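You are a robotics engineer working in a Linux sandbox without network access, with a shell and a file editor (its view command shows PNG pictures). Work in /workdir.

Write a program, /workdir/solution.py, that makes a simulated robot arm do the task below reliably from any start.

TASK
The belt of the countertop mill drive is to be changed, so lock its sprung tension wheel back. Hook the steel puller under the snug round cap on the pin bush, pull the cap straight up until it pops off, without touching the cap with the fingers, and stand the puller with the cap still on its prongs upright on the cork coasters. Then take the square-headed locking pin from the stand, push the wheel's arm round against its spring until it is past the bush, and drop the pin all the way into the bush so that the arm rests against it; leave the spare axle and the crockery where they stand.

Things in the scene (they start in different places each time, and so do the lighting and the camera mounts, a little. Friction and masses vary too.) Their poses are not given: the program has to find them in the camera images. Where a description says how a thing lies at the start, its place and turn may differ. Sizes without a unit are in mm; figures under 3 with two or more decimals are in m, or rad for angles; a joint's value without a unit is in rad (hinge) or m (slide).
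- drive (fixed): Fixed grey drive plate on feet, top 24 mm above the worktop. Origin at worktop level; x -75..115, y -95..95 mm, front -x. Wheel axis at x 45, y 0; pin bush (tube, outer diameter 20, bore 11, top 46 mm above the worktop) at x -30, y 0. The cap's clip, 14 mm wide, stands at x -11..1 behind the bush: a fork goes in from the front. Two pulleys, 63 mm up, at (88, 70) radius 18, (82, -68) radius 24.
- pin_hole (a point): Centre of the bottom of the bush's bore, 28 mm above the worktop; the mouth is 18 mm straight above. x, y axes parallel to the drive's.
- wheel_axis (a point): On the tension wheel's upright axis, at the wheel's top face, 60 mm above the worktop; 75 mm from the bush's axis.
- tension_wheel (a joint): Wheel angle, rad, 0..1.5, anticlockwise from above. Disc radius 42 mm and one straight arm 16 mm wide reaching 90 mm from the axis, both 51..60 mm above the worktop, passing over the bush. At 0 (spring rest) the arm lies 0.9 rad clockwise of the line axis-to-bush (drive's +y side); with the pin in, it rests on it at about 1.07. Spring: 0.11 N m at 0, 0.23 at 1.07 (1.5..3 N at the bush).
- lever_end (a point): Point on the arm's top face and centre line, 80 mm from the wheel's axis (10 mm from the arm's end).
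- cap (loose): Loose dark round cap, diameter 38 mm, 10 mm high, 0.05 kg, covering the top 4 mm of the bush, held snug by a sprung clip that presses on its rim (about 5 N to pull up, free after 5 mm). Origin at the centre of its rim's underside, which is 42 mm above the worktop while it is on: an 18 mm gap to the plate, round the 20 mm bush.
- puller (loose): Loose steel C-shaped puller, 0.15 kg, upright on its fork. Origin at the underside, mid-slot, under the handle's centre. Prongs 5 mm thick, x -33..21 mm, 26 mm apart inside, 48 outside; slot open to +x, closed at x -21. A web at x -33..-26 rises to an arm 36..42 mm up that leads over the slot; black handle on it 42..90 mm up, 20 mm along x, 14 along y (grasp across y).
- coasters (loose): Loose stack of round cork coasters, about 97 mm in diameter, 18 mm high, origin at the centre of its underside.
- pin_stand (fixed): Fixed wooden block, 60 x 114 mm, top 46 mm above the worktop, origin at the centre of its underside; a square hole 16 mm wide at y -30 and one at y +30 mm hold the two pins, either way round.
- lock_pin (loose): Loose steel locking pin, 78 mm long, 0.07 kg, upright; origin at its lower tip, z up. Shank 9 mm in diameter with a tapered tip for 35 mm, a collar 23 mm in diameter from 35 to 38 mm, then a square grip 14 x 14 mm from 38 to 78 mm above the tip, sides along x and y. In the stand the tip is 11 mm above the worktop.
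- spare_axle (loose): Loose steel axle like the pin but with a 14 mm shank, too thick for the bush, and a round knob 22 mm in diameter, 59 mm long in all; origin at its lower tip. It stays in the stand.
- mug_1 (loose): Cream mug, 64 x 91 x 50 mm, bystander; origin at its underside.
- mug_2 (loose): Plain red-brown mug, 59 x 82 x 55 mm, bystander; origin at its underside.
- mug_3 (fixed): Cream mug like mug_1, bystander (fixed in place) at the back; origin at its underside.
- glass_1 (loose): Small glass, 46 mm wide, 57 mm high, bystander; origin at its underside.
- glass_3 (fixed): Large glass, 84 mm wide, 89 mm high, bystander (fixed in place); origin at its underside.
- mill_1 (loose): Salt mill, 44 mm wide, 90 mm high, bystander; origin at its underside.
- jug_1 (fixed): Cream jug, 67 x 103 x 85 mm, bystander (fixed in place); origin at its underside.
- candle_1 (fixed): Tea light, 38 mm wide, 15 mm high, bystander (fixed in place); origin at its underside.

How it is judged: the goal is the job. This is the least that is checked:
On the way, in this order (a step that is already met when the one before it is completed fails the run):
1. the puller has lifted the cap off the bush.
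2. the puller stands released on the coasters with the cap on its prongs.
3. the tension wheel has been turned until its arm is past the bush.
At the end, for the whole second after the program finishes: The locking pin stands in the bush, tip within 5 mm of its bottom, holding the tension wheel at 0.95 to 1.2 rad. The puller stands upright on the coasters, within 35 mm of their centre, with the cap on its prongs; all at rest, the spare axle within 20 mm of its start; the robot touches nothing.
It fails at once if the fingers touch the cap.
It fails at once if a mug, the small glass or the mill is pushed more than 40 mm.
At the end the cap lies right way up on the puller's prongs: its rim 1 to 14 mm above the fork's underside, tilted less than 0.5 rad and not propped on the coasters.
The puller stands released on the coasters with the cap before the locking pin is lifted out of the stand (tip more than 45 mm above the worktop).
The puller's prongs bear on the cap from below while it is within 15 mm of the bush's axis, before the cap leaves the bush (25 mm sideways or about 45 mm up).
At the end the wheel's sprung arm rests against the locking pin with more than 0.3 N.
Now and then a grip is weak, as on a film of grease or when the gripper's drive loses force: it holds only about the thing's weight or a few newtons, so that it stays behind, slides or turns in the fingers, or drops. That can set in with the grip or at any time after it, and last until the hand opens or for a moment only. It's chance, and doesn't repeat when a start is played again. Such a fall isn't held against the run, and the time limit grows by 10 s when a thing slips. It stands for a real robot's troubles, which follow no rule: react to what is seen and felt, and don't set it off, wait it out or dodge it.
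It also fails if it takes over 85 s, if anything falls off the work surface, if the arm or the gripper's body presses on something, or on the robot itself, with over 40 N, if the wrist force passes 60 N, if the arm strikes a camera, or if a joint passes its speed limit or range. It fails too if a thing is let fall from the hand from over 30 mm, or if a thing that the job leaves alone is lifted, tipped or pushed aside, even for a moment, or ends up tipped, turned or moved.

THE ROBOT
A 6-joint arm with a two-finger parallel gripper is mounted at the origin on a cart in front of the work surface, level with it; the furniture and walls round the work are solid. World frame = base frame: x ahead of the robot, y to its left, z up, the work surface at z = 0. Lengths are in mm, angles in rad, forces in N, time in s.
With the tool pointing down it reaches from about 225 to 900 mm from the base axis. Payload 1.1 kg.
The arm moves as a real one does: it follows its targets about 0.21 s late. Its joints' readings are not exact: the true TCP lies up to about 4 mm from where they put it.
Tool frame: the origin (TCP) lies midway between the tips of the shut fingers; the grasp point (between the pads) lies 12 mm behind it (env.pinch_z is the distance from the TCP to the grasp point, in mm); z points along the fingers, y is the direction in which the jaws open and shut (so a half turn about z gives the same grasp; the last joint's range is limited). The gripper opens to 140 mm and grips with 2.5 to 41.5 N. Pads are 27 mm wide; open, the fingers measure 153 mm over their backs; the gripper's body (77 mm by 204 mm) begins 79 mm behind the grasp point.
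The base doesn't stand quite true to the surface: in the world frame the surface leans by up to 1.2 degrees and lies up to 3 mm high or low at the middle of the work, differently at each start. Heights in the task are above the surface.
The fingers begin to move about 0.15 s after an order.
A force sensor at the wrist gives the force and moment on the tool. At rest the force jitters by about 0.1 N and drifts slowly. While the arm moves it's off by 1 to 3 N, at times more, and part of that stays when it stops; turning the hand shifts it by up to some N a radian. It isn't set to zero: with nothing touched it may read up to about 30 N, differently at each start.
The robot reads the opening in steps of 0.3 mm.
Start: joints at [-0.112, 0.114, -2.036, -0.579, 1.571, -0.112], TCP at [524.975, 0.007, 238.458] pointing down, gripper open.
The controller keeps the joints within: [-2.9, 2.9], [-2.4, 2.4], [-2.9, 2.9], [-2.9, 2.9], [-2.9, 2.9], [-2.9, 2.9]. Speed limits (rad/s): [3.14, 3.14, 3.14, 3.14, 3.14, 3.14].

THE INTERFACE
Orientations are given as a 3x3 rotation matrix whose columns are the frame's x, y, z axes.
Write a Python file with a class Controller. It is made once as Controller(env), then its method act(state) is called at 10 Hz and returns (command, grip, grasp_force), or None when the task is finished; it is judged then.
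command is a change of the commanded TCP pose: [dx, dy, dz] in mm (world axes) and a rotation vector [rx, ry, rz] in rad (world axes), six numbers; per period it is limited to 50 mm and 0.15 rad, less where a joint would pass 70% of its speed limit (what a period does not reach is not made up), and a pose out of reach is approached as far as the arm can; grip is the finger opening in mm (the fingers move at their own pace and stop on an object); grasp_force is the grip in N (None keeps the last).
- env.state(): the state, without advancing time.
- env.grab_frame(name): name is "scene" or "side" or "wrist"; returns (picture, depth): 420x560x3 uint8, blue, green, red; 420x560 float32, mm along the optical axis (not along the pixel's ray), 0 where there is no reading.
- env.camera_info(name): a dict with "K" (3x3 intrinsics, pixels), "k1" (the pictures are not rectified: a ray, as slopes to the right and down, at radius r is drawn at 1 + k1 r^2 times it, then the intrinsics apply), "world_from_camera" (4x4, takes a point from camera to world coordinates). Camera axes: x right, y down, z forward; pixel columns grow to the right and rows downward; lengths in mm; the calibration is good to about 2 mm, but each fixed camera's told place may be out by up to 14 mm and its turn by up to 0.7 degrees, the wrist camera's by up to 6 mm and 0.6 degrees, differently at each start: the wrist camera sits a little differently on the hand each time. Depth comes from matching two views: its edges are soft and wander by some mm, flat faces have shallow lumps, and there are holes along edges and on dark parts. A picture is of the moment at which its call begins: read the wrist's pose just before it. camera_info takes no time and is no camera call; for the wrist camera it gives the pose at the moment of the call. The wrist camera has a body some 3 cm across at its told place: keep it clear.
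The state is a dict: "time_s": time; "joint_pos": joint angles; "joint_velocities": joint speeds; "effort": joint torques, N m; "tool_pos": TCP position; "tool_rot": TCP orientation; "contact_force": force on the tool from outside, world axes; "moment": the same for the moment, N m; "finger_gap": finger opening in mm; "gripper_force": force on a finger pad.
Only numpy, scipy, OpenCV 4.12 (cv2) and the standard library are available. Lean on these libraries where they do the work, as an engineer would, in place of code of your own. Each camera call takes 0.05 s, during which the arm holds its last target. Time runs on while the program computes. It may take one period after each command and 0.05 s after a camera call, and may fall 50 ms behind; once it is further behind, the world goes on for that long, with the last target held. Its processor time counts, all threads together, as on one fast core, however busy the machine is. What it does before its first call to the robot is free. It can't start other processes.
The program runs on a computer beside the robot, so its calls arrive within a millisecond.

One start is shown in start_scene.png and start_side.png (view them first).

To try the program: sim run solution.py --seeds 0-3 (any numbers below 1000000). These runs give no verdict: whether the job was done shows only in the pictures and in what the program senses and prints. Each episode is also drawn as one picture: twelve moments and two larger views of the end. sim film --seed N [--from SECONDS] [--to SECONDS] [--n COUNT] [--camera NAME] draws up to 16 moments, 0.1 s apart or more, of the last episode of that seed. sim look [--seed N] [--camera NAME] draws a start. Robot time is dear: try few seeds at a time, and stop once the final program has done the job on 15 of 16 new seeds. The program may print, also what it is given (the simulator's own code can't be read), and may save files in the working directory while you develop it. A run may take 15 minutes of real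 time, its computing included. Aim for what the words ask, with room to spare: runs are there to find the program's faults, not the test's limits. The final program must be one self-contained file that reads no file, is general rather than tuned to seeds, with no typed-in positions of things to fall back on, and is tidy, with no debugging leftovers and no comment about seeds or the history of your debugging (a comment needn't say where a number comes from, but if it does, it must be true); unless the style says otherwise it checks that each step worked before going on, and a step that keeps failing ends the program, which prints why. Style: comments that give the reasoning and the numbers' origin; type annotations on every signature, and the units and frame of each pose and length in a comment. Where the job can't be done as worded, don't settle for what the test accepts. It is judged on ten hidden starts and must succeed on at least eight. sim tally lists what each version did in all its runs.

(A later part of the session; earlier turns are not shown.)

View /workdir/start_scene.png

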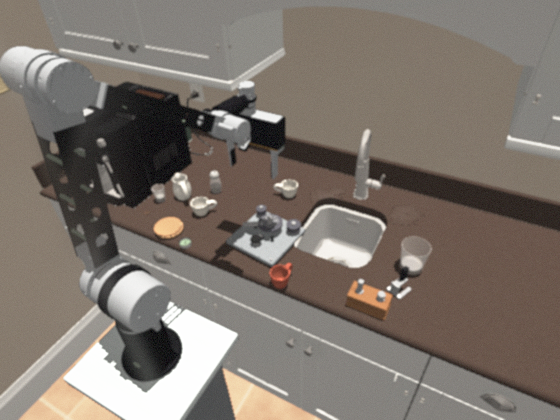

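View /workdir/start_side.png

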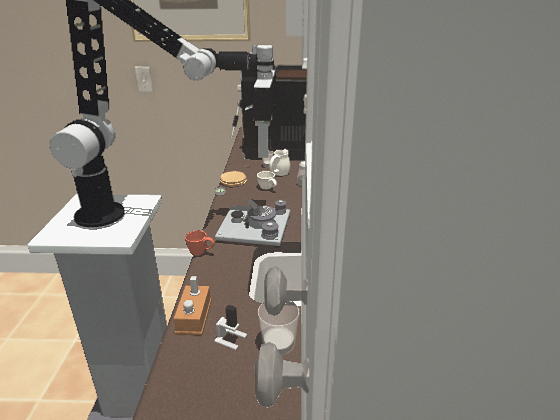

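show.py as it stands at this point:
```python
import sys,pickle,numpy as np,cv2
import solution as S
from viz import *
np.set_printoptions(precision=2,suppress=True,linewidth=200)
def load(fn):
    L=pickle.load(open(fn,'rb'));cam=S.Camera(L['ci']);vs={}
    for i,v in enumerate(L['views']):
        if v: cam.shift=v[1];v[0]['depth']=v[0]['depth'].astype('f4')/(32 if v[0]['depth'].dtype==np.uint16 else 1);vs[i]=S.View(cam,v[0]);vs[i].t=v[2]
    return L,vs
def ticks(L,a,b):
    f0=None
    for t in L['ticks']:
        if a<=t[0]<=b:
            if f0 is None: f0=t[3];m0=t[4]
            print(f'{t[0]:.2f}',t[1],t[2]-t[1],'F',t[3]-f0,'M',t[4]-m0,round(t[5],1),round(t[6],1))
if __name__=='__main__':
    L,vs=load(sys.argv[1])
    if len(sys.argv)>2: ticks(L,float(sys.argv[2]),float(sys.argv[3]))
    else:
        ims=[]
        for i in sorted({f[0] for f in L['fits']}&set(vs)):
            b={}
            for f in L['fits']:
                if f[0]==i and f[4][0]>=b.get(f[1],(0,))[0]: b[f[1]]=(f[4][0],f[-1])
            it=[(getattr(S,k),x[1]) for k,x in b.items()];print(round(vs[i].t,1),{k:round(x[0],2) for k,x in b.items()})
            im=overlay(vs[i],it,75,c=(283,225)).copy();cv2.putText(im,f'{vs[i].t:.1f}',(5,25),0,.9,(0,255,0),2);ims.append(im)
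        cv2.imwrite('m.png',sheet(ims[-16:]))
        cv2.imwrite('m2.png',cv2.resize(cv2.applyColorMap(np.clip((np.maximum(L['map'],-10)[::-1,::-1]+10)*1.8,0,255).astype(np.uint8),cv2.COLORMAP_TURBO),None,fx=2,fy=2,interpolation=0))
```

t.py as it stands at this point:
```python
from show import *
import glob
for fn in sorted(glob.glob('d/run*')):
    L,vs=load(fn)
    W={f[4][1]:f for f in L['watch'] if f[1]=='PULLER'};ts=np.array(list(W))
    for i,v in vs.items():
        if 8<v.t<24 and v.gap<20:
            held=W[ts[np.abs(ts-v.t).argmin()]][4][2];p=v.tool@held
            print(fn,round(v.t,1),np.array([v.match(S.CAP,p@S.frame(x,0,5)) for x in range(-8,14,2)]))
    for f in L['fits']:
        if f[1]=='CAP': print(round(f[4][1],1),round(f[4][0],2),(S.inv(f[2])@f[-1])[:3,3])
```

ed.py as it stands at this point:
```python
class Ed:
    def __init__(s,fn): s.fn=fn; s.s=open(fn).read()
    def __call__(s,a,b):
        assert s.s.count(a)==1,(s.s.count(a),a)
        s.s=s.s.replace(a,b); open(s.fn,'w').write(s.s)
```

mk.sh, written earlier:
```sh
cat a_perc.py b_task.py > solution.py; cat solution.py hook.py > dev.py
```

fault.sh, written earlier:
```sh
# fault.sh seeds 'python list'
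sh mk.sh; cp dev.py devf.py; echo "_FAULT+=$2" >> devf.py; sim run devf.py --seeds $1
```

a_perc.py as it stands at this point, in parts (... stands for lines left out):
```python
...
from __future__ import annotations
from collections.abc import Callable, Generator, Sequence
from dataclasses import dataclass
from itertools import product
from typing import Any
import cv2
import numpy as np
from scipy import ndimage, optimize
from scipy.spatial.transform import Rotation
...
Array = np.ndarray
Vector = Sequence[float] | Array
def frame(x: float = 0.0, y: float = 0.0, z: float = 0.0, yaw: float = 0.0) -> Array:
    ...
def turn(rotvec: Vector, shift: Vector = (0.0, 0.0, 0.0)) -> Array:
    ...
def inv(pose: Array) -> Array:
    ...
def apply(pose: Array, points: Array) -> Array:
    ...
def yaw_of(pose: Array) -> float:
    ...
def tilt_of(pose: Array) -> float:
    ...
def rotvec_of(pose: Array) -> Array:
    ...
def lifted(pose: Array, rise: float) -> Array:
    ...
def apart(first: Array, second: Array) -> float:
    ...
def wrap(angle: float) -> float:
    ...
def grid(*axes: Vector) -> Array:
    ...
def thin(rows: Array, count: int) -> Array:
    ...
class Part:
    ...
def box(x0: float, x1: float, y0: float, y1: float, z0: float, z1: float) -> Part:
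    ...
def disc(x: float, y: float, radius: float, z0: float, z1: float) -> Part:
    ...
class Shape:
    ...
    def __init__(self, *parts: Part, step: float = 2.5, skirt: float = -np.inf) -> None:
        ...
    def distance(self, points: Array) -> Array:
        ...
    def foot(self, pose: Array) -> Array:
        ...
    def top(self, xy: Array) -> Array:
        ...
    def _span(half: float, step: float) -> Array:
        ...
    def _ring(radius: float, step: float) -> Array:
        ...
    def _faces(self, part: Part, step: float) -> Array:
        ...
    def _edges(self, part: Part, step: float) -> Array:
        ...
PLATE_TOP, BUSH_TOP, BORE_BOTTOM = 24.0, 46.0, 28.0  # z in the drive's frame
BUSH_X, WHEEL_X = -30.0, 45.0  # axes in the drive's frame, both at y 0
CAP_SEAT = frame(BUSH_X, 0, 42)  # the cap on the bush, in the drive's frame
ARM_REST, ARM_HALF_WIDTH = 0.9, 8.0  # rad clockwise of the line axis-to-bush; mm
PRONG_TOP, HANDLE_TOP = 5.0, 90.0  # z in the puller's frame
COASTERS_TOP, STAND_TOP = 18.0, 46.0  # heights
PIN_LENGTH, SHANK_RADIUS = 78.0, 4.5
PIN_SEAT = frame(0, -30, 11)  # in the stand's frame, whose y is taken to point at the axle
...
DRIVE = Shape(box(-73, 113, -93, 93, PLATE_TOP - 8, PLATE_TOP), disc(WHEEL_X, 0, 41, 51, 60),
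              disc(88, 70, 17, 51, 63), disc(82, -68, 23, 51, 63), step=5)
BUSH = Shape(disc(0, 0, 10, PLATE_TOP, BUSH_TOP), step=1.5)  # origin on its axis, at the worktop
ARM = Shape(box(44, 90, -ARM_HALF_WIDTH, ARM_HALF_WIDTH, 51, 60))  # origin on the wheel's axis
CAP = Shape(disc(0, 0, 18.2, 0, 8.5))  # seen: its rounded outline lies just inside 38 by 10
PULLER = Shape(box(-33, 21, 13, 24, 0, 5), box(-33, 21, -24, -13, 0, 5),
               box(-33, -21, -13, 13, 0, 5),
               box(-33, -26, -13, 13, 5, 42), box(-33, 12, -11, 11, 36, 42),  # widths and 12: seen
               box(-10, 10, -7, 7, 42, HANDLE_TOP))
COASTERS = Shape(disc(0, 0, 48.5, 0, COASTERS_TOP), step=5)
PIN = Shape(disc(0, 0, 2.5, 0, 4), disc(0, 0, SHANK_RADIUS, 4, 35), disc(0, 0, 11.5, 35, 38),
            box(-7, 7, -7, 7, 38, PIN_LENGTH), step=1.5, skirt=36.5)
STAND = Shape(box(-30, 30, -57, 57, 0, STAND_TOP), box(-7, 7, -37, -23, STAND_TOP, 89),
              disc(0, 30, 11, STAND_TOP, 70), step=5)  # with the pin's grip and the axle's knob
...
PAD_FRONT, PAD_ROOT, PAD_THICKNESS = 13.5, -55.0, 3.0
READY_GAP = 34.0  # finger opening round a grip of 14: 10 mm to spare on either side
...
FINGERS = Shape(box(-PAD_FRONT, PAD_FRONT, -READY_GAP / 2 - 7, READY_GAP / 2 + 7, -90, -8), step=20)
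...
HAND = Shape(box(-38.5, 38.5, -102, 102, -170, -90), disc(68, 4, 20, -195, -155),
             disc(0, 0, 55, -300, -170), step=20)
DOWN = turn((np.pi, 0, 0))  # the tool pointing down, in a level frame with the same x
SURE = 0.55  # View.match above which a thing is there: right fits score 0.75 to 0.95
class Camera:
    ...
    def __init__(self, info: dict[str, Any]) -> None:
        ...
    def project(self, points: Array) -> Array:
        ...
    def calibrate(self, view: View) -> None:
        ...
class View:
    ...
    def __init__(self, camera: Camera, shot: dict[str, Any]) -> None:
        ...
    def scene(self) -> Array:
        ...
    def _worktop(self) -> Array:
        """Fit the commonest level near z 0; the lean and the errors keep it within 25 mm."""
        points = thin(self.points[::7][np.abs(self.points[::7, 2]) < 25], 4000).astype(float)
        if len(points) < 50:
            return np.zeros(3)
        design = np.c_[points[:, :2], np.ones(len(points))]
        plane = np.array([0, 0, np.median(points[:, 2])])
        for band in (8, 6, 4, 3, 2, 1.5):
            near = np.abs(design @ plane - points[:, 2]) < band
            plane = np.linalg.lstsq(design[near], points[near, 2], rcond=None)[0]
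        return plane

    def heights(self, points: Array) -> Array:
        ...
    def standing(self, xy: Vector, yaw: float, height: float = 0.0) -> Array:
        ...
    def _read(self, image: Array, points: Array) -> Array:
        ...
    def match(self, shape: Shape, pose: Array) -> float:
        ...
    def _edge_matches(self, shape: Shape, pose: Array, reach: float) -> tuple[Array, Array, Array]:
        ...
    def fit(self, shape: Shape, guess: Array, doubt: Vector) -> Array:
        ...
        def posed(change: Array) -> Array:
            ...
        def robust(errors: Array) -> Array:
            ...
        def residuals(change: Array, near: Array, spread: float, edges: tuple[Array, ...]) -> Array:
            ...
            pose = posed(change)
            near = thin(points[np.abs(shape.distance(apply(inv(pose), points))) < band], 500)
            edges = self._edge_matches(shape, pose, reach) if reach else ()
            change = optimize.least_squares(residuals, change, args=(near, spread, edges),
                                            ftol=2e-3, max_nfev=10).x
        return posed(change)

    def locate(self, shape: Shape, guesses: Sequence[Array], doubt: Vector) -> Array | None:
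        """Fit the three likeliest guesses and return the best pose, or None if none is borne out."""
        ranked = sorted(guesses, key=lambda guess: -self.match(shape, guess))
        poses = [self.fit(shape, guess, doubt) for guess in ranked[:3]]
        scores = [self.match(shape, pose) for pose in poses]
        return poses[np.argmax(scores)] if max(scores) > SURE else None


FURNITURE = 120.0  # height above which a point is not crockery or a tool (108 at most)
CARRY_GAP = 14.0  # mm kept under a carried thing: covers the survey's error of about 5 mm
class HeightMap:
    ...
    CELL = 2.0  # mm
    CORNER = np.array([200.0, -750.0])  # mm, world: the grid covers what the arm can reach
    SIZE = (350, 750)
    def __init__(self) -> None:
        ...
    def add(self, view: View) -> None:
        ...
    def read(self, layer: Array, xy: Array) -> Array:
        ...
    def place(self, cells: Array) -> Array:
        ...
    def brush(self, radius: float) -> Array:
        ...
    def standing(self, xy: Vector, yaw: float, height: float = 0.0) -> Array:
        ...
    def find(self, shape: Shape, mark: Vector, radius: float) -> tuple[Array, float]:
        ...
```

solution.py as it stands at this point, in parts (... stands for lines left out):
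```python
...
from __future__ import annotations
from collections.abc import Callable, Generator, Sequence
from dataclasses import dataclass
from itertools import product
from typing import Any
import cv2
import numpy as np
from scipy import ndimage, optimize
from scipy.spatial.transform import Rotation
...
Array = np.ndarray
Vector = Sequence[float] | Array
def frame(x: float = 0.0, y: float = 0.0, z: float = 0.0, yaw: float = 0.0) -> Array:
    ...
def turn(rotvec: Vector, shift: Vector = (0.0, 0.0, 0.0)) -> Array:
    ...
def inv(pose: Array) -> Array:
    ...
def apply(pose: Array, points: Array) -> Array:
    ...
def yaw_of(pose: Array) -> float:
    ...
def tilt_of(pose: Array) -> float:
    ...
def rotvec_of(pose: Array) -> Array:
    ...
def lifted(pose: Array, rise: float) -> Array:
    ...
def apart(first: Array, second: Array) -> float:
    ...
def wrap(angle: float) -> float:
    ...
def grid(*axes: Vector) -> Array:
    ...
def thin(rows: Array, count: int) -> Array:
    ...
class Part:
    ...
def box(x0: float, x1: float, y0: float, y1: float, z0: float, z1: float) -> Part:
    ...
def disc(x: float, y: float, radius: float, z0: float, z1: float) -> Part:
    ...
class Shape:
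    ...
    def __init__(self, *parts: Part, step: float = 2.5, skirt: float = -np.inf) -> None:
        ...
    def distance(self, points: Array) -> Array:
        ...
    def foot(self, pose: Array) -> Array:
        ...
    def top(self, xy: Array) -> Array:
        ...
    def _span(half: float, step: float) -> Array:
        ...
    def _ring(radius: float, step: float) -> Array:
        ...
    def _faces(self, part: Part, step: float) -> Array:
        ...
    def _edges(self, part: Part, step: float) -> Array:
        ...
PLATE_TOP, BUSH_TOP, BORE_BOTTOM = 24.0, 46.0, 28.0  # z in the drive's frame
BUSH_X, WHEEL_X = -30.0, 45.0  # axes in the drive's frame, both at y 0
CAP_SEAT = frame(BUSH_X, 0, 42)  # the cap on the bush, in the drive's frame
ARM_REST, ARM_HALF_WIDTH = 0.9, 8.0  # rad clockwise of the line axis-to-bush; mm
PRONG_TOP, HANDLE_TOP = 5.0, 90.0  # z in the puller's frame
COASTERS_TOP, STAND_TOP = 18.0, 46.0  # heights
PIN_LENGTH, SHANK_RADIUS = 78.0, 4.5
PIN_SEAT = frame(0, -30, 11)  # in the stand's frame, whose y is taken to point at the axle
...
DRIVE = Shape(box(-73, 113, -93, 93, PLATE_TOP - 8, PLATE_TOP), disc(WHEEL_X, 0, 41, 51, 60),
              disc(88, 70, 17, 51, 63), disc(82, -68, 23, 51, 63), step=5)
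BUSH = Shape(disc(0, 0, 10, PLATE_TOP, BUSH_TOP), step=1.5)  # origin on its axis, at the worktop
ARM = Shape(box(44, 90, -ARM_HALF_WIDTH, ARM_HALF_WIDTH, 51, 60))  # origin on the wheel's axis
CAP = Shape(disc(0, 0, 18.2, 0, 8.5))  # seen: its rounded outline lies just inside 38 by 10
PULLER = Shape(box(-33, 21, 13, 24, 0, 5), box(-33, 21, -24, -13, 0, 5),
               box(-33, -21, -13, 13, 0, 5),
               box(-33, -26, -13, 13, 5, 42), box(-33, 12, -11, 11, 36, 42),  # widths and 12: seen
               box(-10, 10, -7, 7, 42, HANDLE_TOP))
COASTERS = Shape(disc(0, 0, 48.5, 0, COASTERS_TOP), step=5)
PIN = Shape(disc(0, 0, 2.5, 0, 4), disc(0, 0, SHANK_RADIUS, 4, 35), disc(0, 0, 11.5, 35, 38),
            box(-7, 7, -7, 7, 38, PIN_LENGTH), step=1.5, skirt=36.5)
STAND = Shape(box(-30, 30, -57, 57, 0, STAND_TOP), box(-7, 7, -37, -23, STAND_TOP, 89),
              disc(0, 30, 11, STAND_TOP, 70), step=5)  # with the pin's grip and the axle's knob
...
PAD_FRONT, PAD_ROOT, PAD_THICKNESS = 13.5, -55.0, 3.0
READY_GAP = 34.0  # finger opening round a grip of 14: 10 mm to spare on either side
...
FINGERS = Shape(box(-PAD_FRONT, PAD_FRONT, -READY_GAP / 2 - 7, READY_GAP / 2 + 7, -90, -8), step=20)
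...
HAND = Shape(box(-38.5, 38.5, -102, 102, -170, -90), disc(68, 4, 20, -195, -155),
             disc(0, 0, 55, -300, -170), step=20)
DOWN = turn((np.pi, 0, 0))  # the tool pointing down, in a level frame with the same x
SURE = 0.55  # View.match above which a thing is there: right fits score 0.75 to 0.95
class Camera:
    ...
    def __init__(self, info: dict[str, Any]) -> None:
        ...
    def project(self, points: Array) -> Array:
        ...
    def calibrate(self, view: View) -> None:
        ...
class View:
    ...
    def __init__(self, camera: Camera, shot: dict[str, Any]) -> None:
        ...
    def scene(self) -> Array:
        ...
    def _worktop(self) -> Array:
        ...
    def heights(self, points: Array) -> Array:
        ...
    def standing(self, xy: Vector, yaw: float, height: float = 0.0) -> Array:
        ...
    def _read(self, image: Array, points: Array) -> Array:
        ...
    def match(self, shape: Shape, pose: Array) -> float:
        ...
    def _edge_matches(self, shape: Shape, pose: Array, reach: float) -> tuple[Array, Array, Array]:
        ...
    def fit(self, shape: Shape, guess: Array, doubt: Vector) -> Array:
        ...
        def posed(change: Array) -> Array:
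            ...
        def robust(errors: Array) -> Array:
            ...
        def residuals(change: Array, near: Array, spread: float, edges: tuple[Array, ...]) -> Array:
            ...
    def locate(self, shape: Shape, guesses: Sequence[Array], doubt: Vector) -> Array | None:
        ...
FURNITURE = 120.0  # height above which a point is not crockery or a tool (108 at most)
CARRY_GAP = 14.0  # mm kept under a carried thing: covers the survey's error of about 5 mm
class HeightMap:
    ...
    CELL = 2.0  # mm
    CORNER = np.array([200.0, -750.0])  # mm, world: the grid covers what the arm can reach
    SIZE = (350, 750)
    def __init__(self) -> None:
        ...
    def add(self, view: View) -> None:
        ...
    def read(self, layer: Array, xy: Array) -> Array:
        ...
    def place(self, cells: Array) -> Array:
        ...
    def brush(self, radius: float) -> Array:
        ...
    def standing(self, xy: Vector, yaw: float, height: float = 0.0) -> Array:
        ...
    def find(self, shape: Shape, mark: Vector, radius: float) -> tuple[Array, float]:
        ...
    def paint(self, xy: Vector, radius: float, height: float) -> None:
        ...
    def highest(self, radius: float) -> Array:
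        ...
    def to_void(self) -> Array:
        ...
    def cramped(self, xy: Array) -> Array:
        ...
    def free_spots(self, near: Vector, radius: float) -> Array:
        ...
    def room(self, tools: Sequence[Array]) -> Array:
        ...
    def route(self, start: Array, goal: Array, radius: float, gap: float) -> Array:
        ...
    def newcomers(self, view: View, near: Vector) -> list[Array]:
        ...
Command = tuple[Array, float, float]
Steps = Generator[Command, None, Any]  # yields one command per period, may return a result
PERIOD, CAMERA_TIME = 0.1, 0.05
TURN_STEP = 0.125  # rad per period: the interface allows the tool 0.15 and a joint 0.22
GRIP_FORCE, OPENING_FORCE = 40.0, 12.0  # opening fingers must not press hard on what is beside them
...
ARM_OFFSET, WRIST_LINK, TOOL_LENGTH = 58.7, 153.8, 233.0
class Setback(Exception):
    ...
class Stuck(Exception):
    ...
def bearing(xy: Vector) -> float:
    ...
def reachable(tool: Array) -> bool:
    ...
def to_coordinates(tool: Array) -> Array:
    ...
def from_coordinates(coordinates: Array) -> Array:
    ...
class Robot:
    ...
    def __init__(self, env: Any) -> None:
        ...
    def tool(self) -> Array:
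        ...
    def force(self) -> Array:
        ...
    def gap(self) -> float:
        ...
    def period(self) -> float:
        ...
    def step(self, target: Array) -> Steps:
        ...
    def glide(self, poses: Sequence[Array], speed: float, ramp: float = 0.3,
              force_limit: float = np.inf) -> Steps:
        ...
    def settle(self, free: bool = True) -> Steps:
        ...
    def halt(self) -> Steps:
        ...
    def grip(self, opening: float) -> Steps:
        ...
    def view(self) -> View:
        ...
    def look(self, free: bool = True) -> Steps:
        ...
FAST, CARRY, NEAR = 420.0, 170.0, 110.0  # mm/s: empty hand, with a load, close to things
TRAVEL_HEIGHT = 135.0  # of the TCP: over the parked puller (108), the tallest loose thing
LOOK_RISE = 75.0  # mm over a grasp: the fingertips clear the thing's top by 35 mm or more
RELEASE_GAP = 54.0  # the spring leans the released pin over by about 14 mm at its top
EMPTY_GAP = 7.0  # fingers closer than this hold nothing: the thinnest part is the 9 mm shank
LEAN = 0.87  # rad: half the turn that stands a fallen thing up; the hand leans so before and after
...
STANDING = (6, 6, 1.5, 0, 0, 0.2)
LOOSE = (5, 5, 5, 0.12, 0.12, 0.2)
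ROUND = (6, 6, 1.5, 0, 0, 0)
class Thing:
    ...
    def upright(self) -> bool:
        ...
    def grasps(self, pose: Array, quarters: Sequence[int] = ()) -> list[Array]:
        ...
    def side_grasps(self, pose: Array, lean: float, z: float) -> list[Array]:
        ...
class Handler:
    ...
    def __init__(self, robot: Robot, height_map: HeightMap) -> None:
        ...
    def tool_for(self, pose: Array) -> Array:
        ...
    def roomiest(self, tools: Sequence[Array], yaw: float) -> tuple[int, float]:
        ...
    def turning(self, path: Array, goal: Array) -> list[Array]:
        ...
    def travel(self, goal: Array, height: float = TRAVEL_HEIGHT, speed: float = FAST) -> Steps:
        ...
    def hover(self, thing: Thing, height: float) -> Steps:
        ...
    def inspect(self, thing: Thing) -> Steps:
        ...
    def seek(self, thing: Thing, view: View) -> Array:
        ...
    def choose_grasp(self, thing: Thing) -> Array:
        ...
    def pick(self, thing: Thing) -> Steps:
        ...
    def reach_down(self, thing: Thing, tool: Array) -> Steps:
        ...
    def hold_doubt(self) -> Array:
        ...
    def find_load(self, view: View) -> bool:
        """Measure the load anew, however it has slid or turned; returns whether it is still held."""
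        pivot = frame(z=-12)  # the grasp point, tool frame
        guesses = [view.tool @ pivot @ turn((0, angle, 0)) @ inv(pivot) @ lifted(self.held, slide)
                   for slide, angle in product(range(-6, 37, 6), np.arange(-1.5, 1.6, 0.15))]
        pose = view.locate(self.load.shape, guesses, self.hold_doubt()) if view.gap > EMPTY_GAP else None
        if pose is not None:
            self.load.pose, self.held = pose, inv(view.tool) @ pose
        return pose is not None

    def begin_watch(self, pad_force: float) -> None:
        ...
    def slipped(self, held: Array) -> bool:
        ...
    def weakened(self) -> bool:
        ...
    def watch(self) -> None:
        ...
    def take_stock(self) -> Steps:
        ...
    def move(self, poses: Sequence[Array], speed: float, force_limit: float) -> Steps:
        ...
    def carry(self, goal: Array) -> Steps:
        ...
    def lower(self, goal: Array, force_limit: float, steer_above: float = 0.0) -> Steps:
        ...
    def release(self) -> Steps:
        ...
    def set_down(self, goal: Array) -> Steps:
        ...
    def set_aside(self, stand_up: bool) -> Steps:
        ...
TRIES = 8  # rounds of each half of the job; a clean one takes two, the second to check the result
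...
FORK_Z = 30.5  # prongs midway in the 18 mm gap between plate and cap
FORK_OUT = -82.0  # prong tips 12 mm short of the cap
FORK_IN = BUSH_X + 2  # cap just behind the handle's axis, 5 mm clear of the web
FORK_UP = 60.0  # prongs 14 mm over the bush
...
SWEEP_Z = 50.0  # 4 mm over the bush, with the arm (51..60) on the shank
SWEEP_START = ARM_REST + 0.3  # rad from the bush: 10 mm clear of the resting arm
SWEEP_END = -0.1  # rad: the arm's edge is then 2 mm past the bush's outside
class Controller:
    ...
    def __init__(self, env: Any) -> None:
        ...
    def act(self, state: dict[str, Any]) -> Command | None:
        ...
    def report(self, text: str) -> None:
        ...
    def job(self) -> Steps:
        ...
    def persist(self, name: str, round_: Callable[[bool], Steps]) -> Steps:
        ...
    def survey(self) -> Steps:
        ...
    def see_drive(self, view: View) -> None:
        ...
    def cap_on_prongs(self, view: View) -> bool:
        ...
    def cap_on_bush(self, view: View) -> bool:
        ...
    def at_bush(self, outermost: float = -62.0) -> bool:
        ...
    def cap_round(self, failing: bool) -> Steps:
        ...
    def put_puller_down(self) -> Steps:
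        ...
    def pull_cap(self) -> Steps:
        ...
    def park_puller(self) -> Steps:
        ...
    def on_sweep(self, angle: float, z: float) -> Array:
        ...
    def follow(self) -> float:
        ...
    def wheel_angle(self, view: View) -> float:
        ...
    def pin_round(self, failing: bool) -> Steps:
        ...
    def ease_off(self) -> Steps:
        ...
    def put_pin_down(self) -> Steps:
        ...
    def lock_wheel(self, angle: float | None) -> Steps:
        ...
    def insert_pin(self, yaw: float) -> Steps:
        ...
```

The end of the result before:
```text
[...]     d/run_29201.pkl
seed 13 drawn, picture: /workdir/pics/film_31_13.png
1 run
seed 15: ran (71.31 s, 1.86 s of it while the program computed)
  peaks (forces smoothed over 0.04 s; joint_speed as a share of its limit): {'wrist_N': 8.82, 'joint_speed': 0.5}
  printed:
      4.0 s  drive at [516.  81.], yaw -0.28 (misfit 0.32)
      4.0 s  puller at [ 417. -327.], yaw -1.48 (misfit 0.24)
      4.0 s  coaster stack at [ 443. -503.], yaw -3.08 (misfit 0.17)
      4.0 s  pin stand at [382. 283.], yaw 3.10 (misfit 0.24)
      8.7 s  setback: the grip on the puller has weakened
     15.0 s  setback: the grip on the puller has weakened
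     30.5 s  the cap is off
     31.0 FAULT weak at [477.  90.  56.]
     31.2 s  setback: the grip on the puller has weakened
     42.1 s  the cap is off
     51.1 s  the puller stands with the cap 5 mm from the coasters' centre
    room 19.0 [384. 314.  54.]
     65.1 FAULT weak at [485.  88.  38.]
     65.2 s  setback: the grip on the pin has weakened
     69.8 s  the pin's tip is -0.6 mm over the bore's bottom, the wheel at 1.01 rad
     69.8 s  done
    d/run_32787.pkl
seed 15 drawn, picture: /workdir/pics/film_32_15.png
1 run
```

```bash
cd /workdir; python3 show.py d/run_29201.pkl | tail -16; python3 - <<'E'
from show import *
L=pickle.load(open('d/run_29201.pkl','rb'))
for f in L['watch']:
    if f[4][1]>62: h=f[4][2];print(round(f[4][1],1),round(f[4][0],2),h[:3,3],h[:3,2],f[3])
ticks(L,65,67)
E
```

View /workdir/m.png

```text
49.7 {'PIN': np.float64(0.93)}
57.1 {'PIN': np.float64(0.83)}
62.1 {'PIN': np.float64(0.83)}
65.4 {'PIN': np.float64(0.95)}
65.9 {'PIN': np.float64(0.0)}
66.7 {'PIN': np.float64(0.95)}
67.2 {'PIN': np.float64(0.02)}
67.9 {'PIN': np.float64(0.95)}
68.5 {'PIN': np.float64(0.0)}
69.1 {'PIN': np.float64(0.94)}
69.7 {'PIN': np.float64(0.0)}
70.3 {'PIN': np.float64(0.95)}
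70.8 {'PIN': np.float64(0.0)}
71.5 {'PIN': np.float64(0.95)}
72.0 {'PIN': np.float64(0.0)}
72.7 {'PIN': np.float64(0.95)}
65.6 0.95 [-90.56   0.51  33.68] [ 0.72 -0.   -0.69] [3.95 1.   3.98 0.02 0.07 0.02]
65.8 0.95 [-92.9    0.31  35.58] [ 0.72 -0.   -0.69] [3.95 1.   3.98 0.02 0.07 0.02]
65.9 0.0 [-90.81  -0.76  36.54] [ 0.72 -0.01 -0.69] [3.95 1.   3.99 0.02 0.07 0.02]
66.9 0.93 [-88.13   0.02  51.95] [ 0.65 -0.01 -0.76] [3.96 1.   3.98 0.02 0.07 0.02]
67.0 0.95 [-91.29  -0.22  52.82] [ 0.65 -0.01 -0.76] [3.97 1.   3.98 0.02 0.07 0.02]
67.2 0.02 [-84.77  -0.48  49.18] [ 0.62 -0.03 -0.78] [3.98 1.   3.98 0.02 0.07 0.02]
68.2 0.95 [-95.01  -0.38  61.95] [ 0.69 -0.02 -0.72] [3.99 1.   3.95 0.02 0.07 0.02]
68.3 0.95 [-97.3   -0.35  63.33] [ 0.68 -0.02 -0.73] [4.   1.   3.95 0.02 0.07 0.02]
68.5 0.0 [-91.9   -0.1   62.24] [ 0.65 -0.02 -0.76] [4.   1.   3.95 0.02 0.07 0.02]
69.3 0.95 [-99.66  -0.71  73.53] [ 0.68 -0.03 -0.73] [4.   1.   3.94 0.02 0.07 0.02]
69.5 0.95 [-102.91   -0.38   73.92] [ 0.69 -0.02 -0.72] [3.99 1.   3.93 0.02 0.07 0.02]
69.7 0.0 [-99.4   -0.48  73.58] [ 0.67 -0.02 -0.75] [3.99 1.   3.94 0.02 0.07 0.02]
70.5 0.95 [-106.2    -0.27   82.83] [ 0.69 -0.02 -0.72] [3.98 1.   3.95 0.02 0.07 0.02]
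70.7 0.95 [-109.18   -0.2    83.41] [ 0.7  -0.02 -0.72] [3.98 1.   3.95 0.02 0.07 0.02]
70.8 0.0 [-104.36    0.14   84.3 ] [ 0.67 -0.01 -0.74] [3.98 1.   3.95 0.02 0.07 0.02]
71.7 0.95 [-110.98   -0.06   93.54] [ 0.69 -0.02 -0.72] [3.98 1.   3.96 0.02 0.07 0.02]
71.9 0.95 [-114.11    0.14   93.86] [ 0.7  -0.01 -0.71] [3.99 1.   3.96 0.02 0.07 0.02]
72.0 0.0 [-110.46    0.03   93.62] [ 0.68 -0.01 -0.73] [3.98 1.   3.96 0.02 0.07 0.02]
65.06 [460.98  36.23  13.32] [ 0.06 -0.02  0.27] F [0. 0. 0.] M [0. 0. 0.] 33.8 0.0
65.16 [461.01  36.23  13.34] [ 0.03 -0.02  0.25] F [ 0.01 -0.1   0.06] M [ 0.01 -0.   -0.  ] 29.1 0.0
65.26 [461.04  36.23  13.35] [ 0.   -0.01  0.24] F [-0.01 -0.08 -0.06] M [-0.03  0.02  0.01] 13.4 39.9
65.36 [461.03  36.23  13.35] [ 0.01 -0.02  0.24] F [-0.07  0.06  0.01] M [-0.01  0.01  0.  ] 13.4 39.9
65.60 [461.03  36.23  13.37] [ 0.01 -0.01  5.46] F [-0.19 -0.26 -0.46] M [-0.07  0.01  0.02] 13.4 39.9
65.75 [461.36  36.06  16.34] [-0.31  0.16 13.  ] F [-0.07 -0.04 -0.49] M [-0.14  0.03 -0.  ] 13.4 39.9
65.90 [461.62  35.94  24.61] [-0.58  0.28 15.23] F [-0.7  -0.48 -0.55] M [-0.12  0.03 -0.01] 13.4 39.9
66.05 [461.97  35.79  33.98] [-0.35  0.15 -9.37] F [-0.22 -0.25  0.42] M [-0.05  0.01  0.02] 13.4 39.9
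66.15 [461.83  35.85  32.37] [-0.21  0.08 -7.76] F [ 0.14 -0.54 -0.51] M [-0.09  0.03  0.01] 13.4 39.9
66.25 [460.64  36.42  27.46] [ 0.98 -0.49 -2.85] F [ 0.16 -0.53 -1.64] M [-0.12  0.03  0.01] 13.4 39.9
66.35 [460.46  36.51  25.05] [ 1.16 -0.58 -0.44] F [-0.12  0.02 -0.74] M [-0.11  0.04  0.01] 13.4 39.9
66.45 [460.99  36.26  24.54] [ 0.63 -0.32  0.07] F [-0.08  0.17 -0.65] M [-0.11  0.02  0.01] 13.4 39.9
66.55 [461.35  36.09  24.51] [ 0.27 -0.15  0.1 ] F [ 0.05 -0.01 -0.75] M [-0.11  0.02  0.  ] 13.4 39.9
66.65 [461.5   36.02  24.5 ] [ 0.12 -0.08  0.11] F [-0.32  0.14 -0.7 ] M [-0.11  0.02 -0.  ] 13.4 39.9
66.88 [461.57  35.98  24.46] [ 0.05 -0.04  5.4 ] F [-0.28  0.18 -1.03] M [-0.12  0.04  0.01] 13.4 39.9
```

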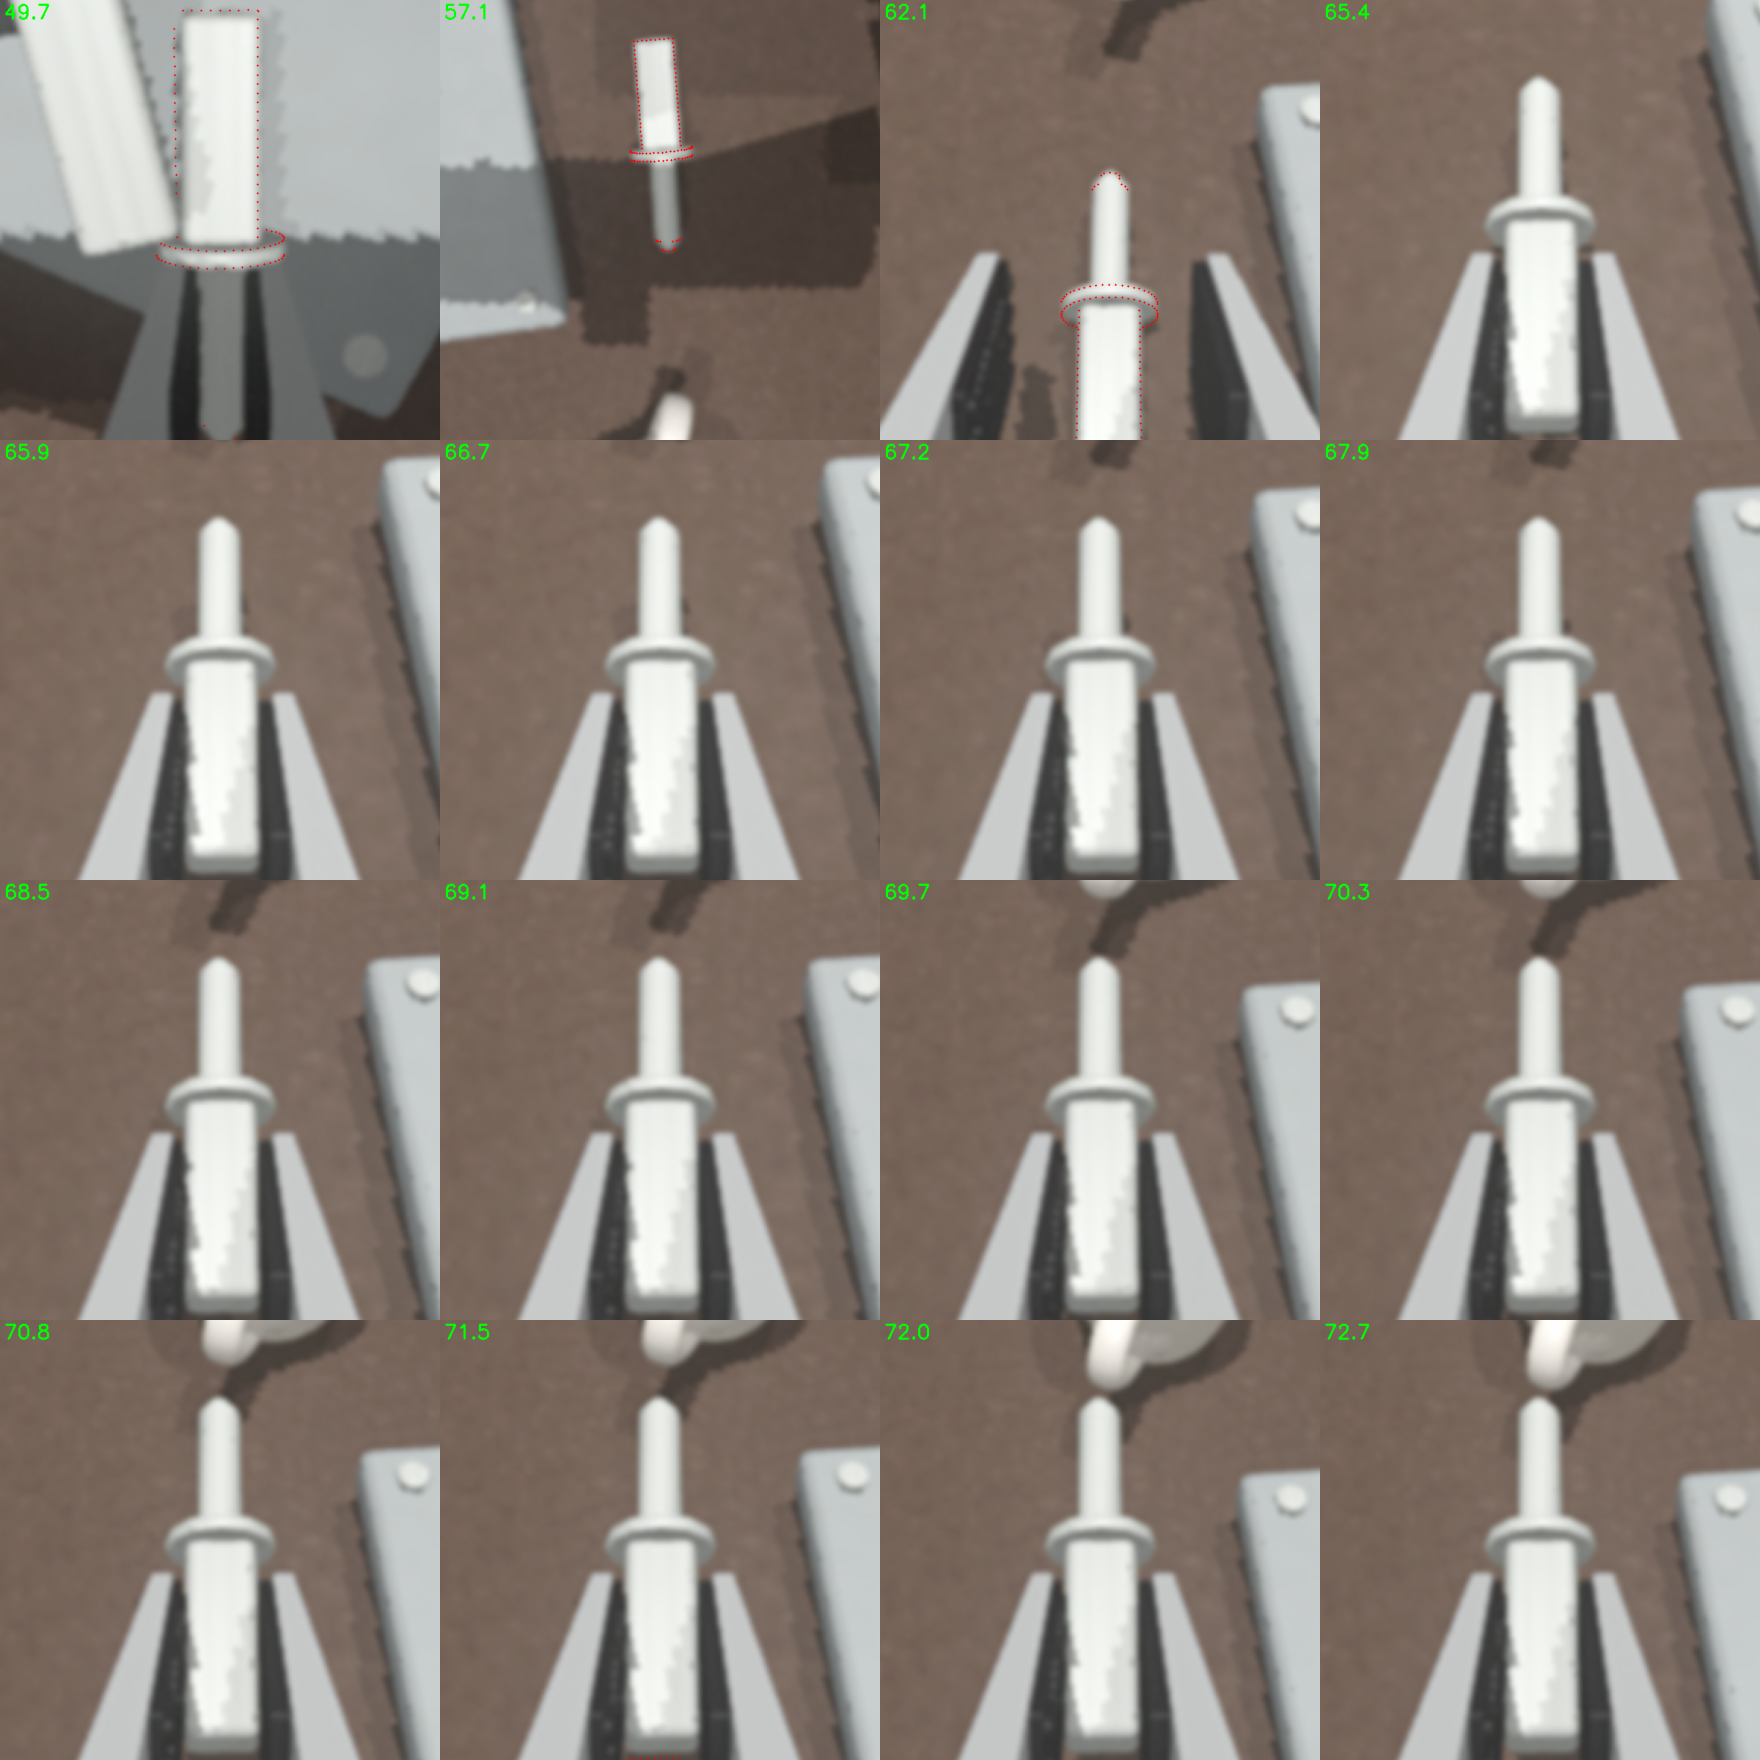

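```bash
cd /workdir; cat > t.py <<'E'
from show import *
import glob
out={}
for fn in sorted(glob.glob('d/run*')):
    L,vs=load(fn)
    for i,v in vs.items():
        P=v.points[::7];P=P[np.abs(P[:,2])<25];out[fn,i]=(v.standing(v.tool[:2,3],0)[2,3],np.mean(np.abs(v.heights(P))<2),*v.plane[:2]*100)
if len(sys.argv)>1:
    o=pickle.load(open('pl.pkl','rb'));print(np.abs(np.array([np.subtract(o[k],out[k]) for k in o])).max(0),'min share',min(x[1] for x in out.values()))
else: pickle.dump(out,open('pl.pkl','wb'))
E
python3 t.py; python3 - <<'E'
from ed import Ed
r=Ed('b_task.py');a=Ed('a_perc.py')
a('''"""Fit the commonest level near z 0; the lean and the errors keep it within 25 mm."""''','''"""Fit the lowest wide level near z 0; the lean and the errors keep it within 25 mm."""''')
a("np.median(points[:, 2])])","np.percentile(points[:, 2], 20)])  # the drive's plate may fill more")
a("for band in (8, 6, 4, 3, 2, 1.5):","for band in (9, 8, 6, 4, 3, 2, 1.5):")
a('''doubt: Vector) -> Array | None:
        """Fit the three likeliest guesses and return the best pose, or None if none is borne out."""''','''doubt: Vector,
               sure: float = SURE) -> Array | None:
        """Fit the three likeliest guesses and return the best pose, or None if none matches."""''')
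a("if max(scores) > SURE else None","if max(scores, default=0) > sure else None")
r('''        pivot = frame(z=-12)  # the grasp point, tool frame
        guesses = [view.tool @ pivot @ turn((0, angle, 0)) @ inv(pivot) @ lifted(self.held, slide)
                   for slide, angle in product(range(-6, 37, 6), np.arange(-1.5, 1.6, 0.15))]
        pose = view.locate(self.load.shape, guesses, self.hold_doubt()) if view.gap > EMPTY_GAP else None
''','''        shape = self.load.shape
        if view.gap < EMPTY_GAP:
            return False
        pose = view.locate(shape, [view.tool @ self.held], self.hold_doubt(), sure=0.75)
        if pose is None:  # it slides downwards and swings about the grasp point
            pivot, down = frame(z=-12), -view.tool[2, :3]  # tool frame
            holds = [pivot @ turn((0, angle, 0)) @ inv(pivot) @ frame(*slide * down) @ self.held
                     for slide, angle in product(range(-6, 37, 6), np.linspace(-1.05, 1.05, 15))]
            # Only poses with the thing between the pads and nothing of it under the worktop can be.
            pads = grid((-10, 0, 10), (0,), (-3, -15, -30))
            guesses = [view.tool @ hold for hold in holds if shape.distance(apply(inv(hold), pads)).min() < 1
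                       and view.heights(shape.foot(view.tool @ hold)) > -4]
            pose = view.locate(shape, guesses, self.hold_doubt())
''')
r("TRIES = 8 ","TRIES = 12 ")
E
sh mk.sh; python3 t.py 1; rm d/run*;  sh fault.sh 13 "[('pin','s.swept and d[1]<35',45,4)]"; sh fault.sh 17 "[('puller','s.cap_off and abs(d[1])>150',17,2),('pin','abs(d[1])<260',18,2)]"
```

```text
[0. 0. 0. 0.] min share 0.6012585373340495
seed 13: ran (83.26 s, 1.26 s of it while the program computed)
  peaks (forces smoothed over 0.04 s; joint_speed as a share of its limit): {'wrist_N': 9.74, 'joint_speed': 0.48}
  printed:
      4.0 s  drive at [581.   7.], yaw -0.18 (misfit 0.33)
      4.0 s  puller at [ 507. -490.], yaw 1.30 (misfit 0.27)
      4.0 s  coaster stack at [371. 306.], yaw 2.40 (misfit 0.19)
      4.0 s  pin stand at [ 394. -393.], yaw -2.98 (misfit 0.25)
     17.6 s  the cap is off
     25.2 s  the puller stands with the cap 5 mm from the coasters' centre
     37.3 FAULT 45 at [558.  36.  48.]
     37.6 s  setback: the grip on the pin has weakened
     49.8 s  laying the pin where the hand can lean over it
    room 15.3 [461.  30.  12.]
    room 15.3 [461.  30.  12.]
     81.8 s  the pin's tip is -0.7 mm over the bore's bottom, the wheel at 1.02 rad
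     81.8 s  done
    d/run_29201.pkl
seed 13 drawn, picture: /workdir/pics/film_33_13.png
1 run
seed 17: ran (24.32 s, 0.67 s of it while the program computed)
  peaks (forces smoothed over 0.04 s; joint_speed as a share of its limit): {'wrist_N': 7.05, 'joint_speed': 0.32}
  printed:
      4.0 s  drive at [502. -39.], yaw -0.08 (misfit 0.35)
      4.0 s  puller at [460. 221.], yaw 0.70 (misfit 0.22)
      4.0 s  coaster stack at [ 392. -313.], yaw 1.60 (misfit 0.18)
      4.0 s  pin stand at [ 424. -488.], yaw 2.70 (misfit 0.25)
     16.2 s  the cap is off
     18.0 FAULT 17 at [ 456. -188.   44.]
     18.3 s  setback: the grip on the puller has weakened
     22.9 s  giving up: the cap has fallen off the prongs, and the fingers may not touch it
    d/run_29534.pkl
seed 17 drawn, picture: /workdir/pics/film_34_17.png
1 run
```

```bash
cd /workdir; python3 show.py d/run_29534.pkl 17.5 19.5; python3 show.py d/run_29534.pkl; sim film --seed 17 --from 17.7 --to 22.9 --n 16 --camera wrist;cp $(ls -t pics/part* | head -1) m3.png
```

View /workdir/m3.png

View /workdir/m.png

```text
17.58 [ 453.17 -120.69   94.23] [  2.36 -36.08  -0.71] F [0. 0. 0.] M [0. 0. 0.] 13.7 40.0
17.73 [ 454.93 -144.35   93.3 ] [  1.38 -34.71   2.02] F [ 0.88 -0.3   0.45] M [-0.01 -0.    0.01] 13.7 40.0
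17.88 [ 456.27 -167.23   94.66] [ -0.43 -32.26  -2.54] F [ 0.4  -0.82  0.98] M [-0.02 -0.02 -0.01] 13.7 40.0
18.03 [ 456.4  -188.56   93.28] [ -2.72 -30.79  -9.71] F [ 1.43 -1.45  0.64] M [-0.03 -0.01  0.01] 13.7 40.0
18.18 [ 454.37 -208.58   86.93] [ -5.62 -31.54  -8.66] F [ 0.89 -1.76  0.36] M [-0.01 -0.01  0.  ] 13.7 40.0
18.33 [ 451.07 -229.46   81.47] [-11.08 -32.01  -3.26] F [ 1.19 -0.5   2.5 ] M [-0.03 -0.01  0.01] 16.4 0.0
18.43 [ 447.31 -242.29   79.79] [ 3.75 12.83  1.68] F [-0.17 -3.05  2.29] M [-0.07  0.02 -0.  ] 17.1 0.6
18.53 [ 447.54 -242.2    80.02] [ 3.53 12.74  1.45] F [ 0.44 -1.9   0.77] M [-0.2   0.05  0.01] 13.4 40.1
18.63 [ 449.29 -236.26   80.67] [1.77 6.8  0.8 ] F [ 0.42 -1.03  0.59] M [-0.01  0.01  0.  ] 13.4 40.0
18.73 [ 450.43 -232.45   81.21] [0.64 2.98 0.26] F [ 0.05 -1.17  0.9 ] M [-0.02  0.03 -0.01] 13.4 40.0
18.83 [ 450.93 -230.78   81.44] [0.13 1.31 0.03] F [ 0.25 -1.01  0.54] M [-0.04  0.02 -0.  ] 13.4 40.0
18.93 [ 451.03 -230.12   81.46] [0.03 0.65 0.01] F [ 0.5  -1.21  0.64] M [-0.04  0.02  0.02] 13.4 40.0
19.03 [ 451.04 -229.89   81.46] [0.03 0.43 0.01] F [ 0.5  -1.06  0.48] M [-0.04  0.02  0.  ] 13.4 40.0
19.39 [ 451.01 -229.66   81.45] [ 0.29  0.22 -0.12] F [ 0.47 -1.24  0.64] M [-0.05  0.01 -0.  ] 13.4 40.0
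19.49 [ 450.89 -229.38   81.32] [ 0.64 -0.03 -0.11] F [ 0.45 -1.32  0.48] M [-0.05 -0.02 -0.01] 13.4 40.0
0.0 {'DRIVE': np.float64(0.87)}
6.8 {'PULLER': np.float64(0.78)}
8.8 {'PULLER': np.float64(0.84)}
11.9 {'DRIVE': np.float64(0.92)}
18.2 {'PULLER': np.float64(0.8)}
19.0 {'PULLER': np.float64(0.73)}
22.9 {'PULLER': np.float64(0.74)}
picture: /workdir/pics/part_9_17.png
```

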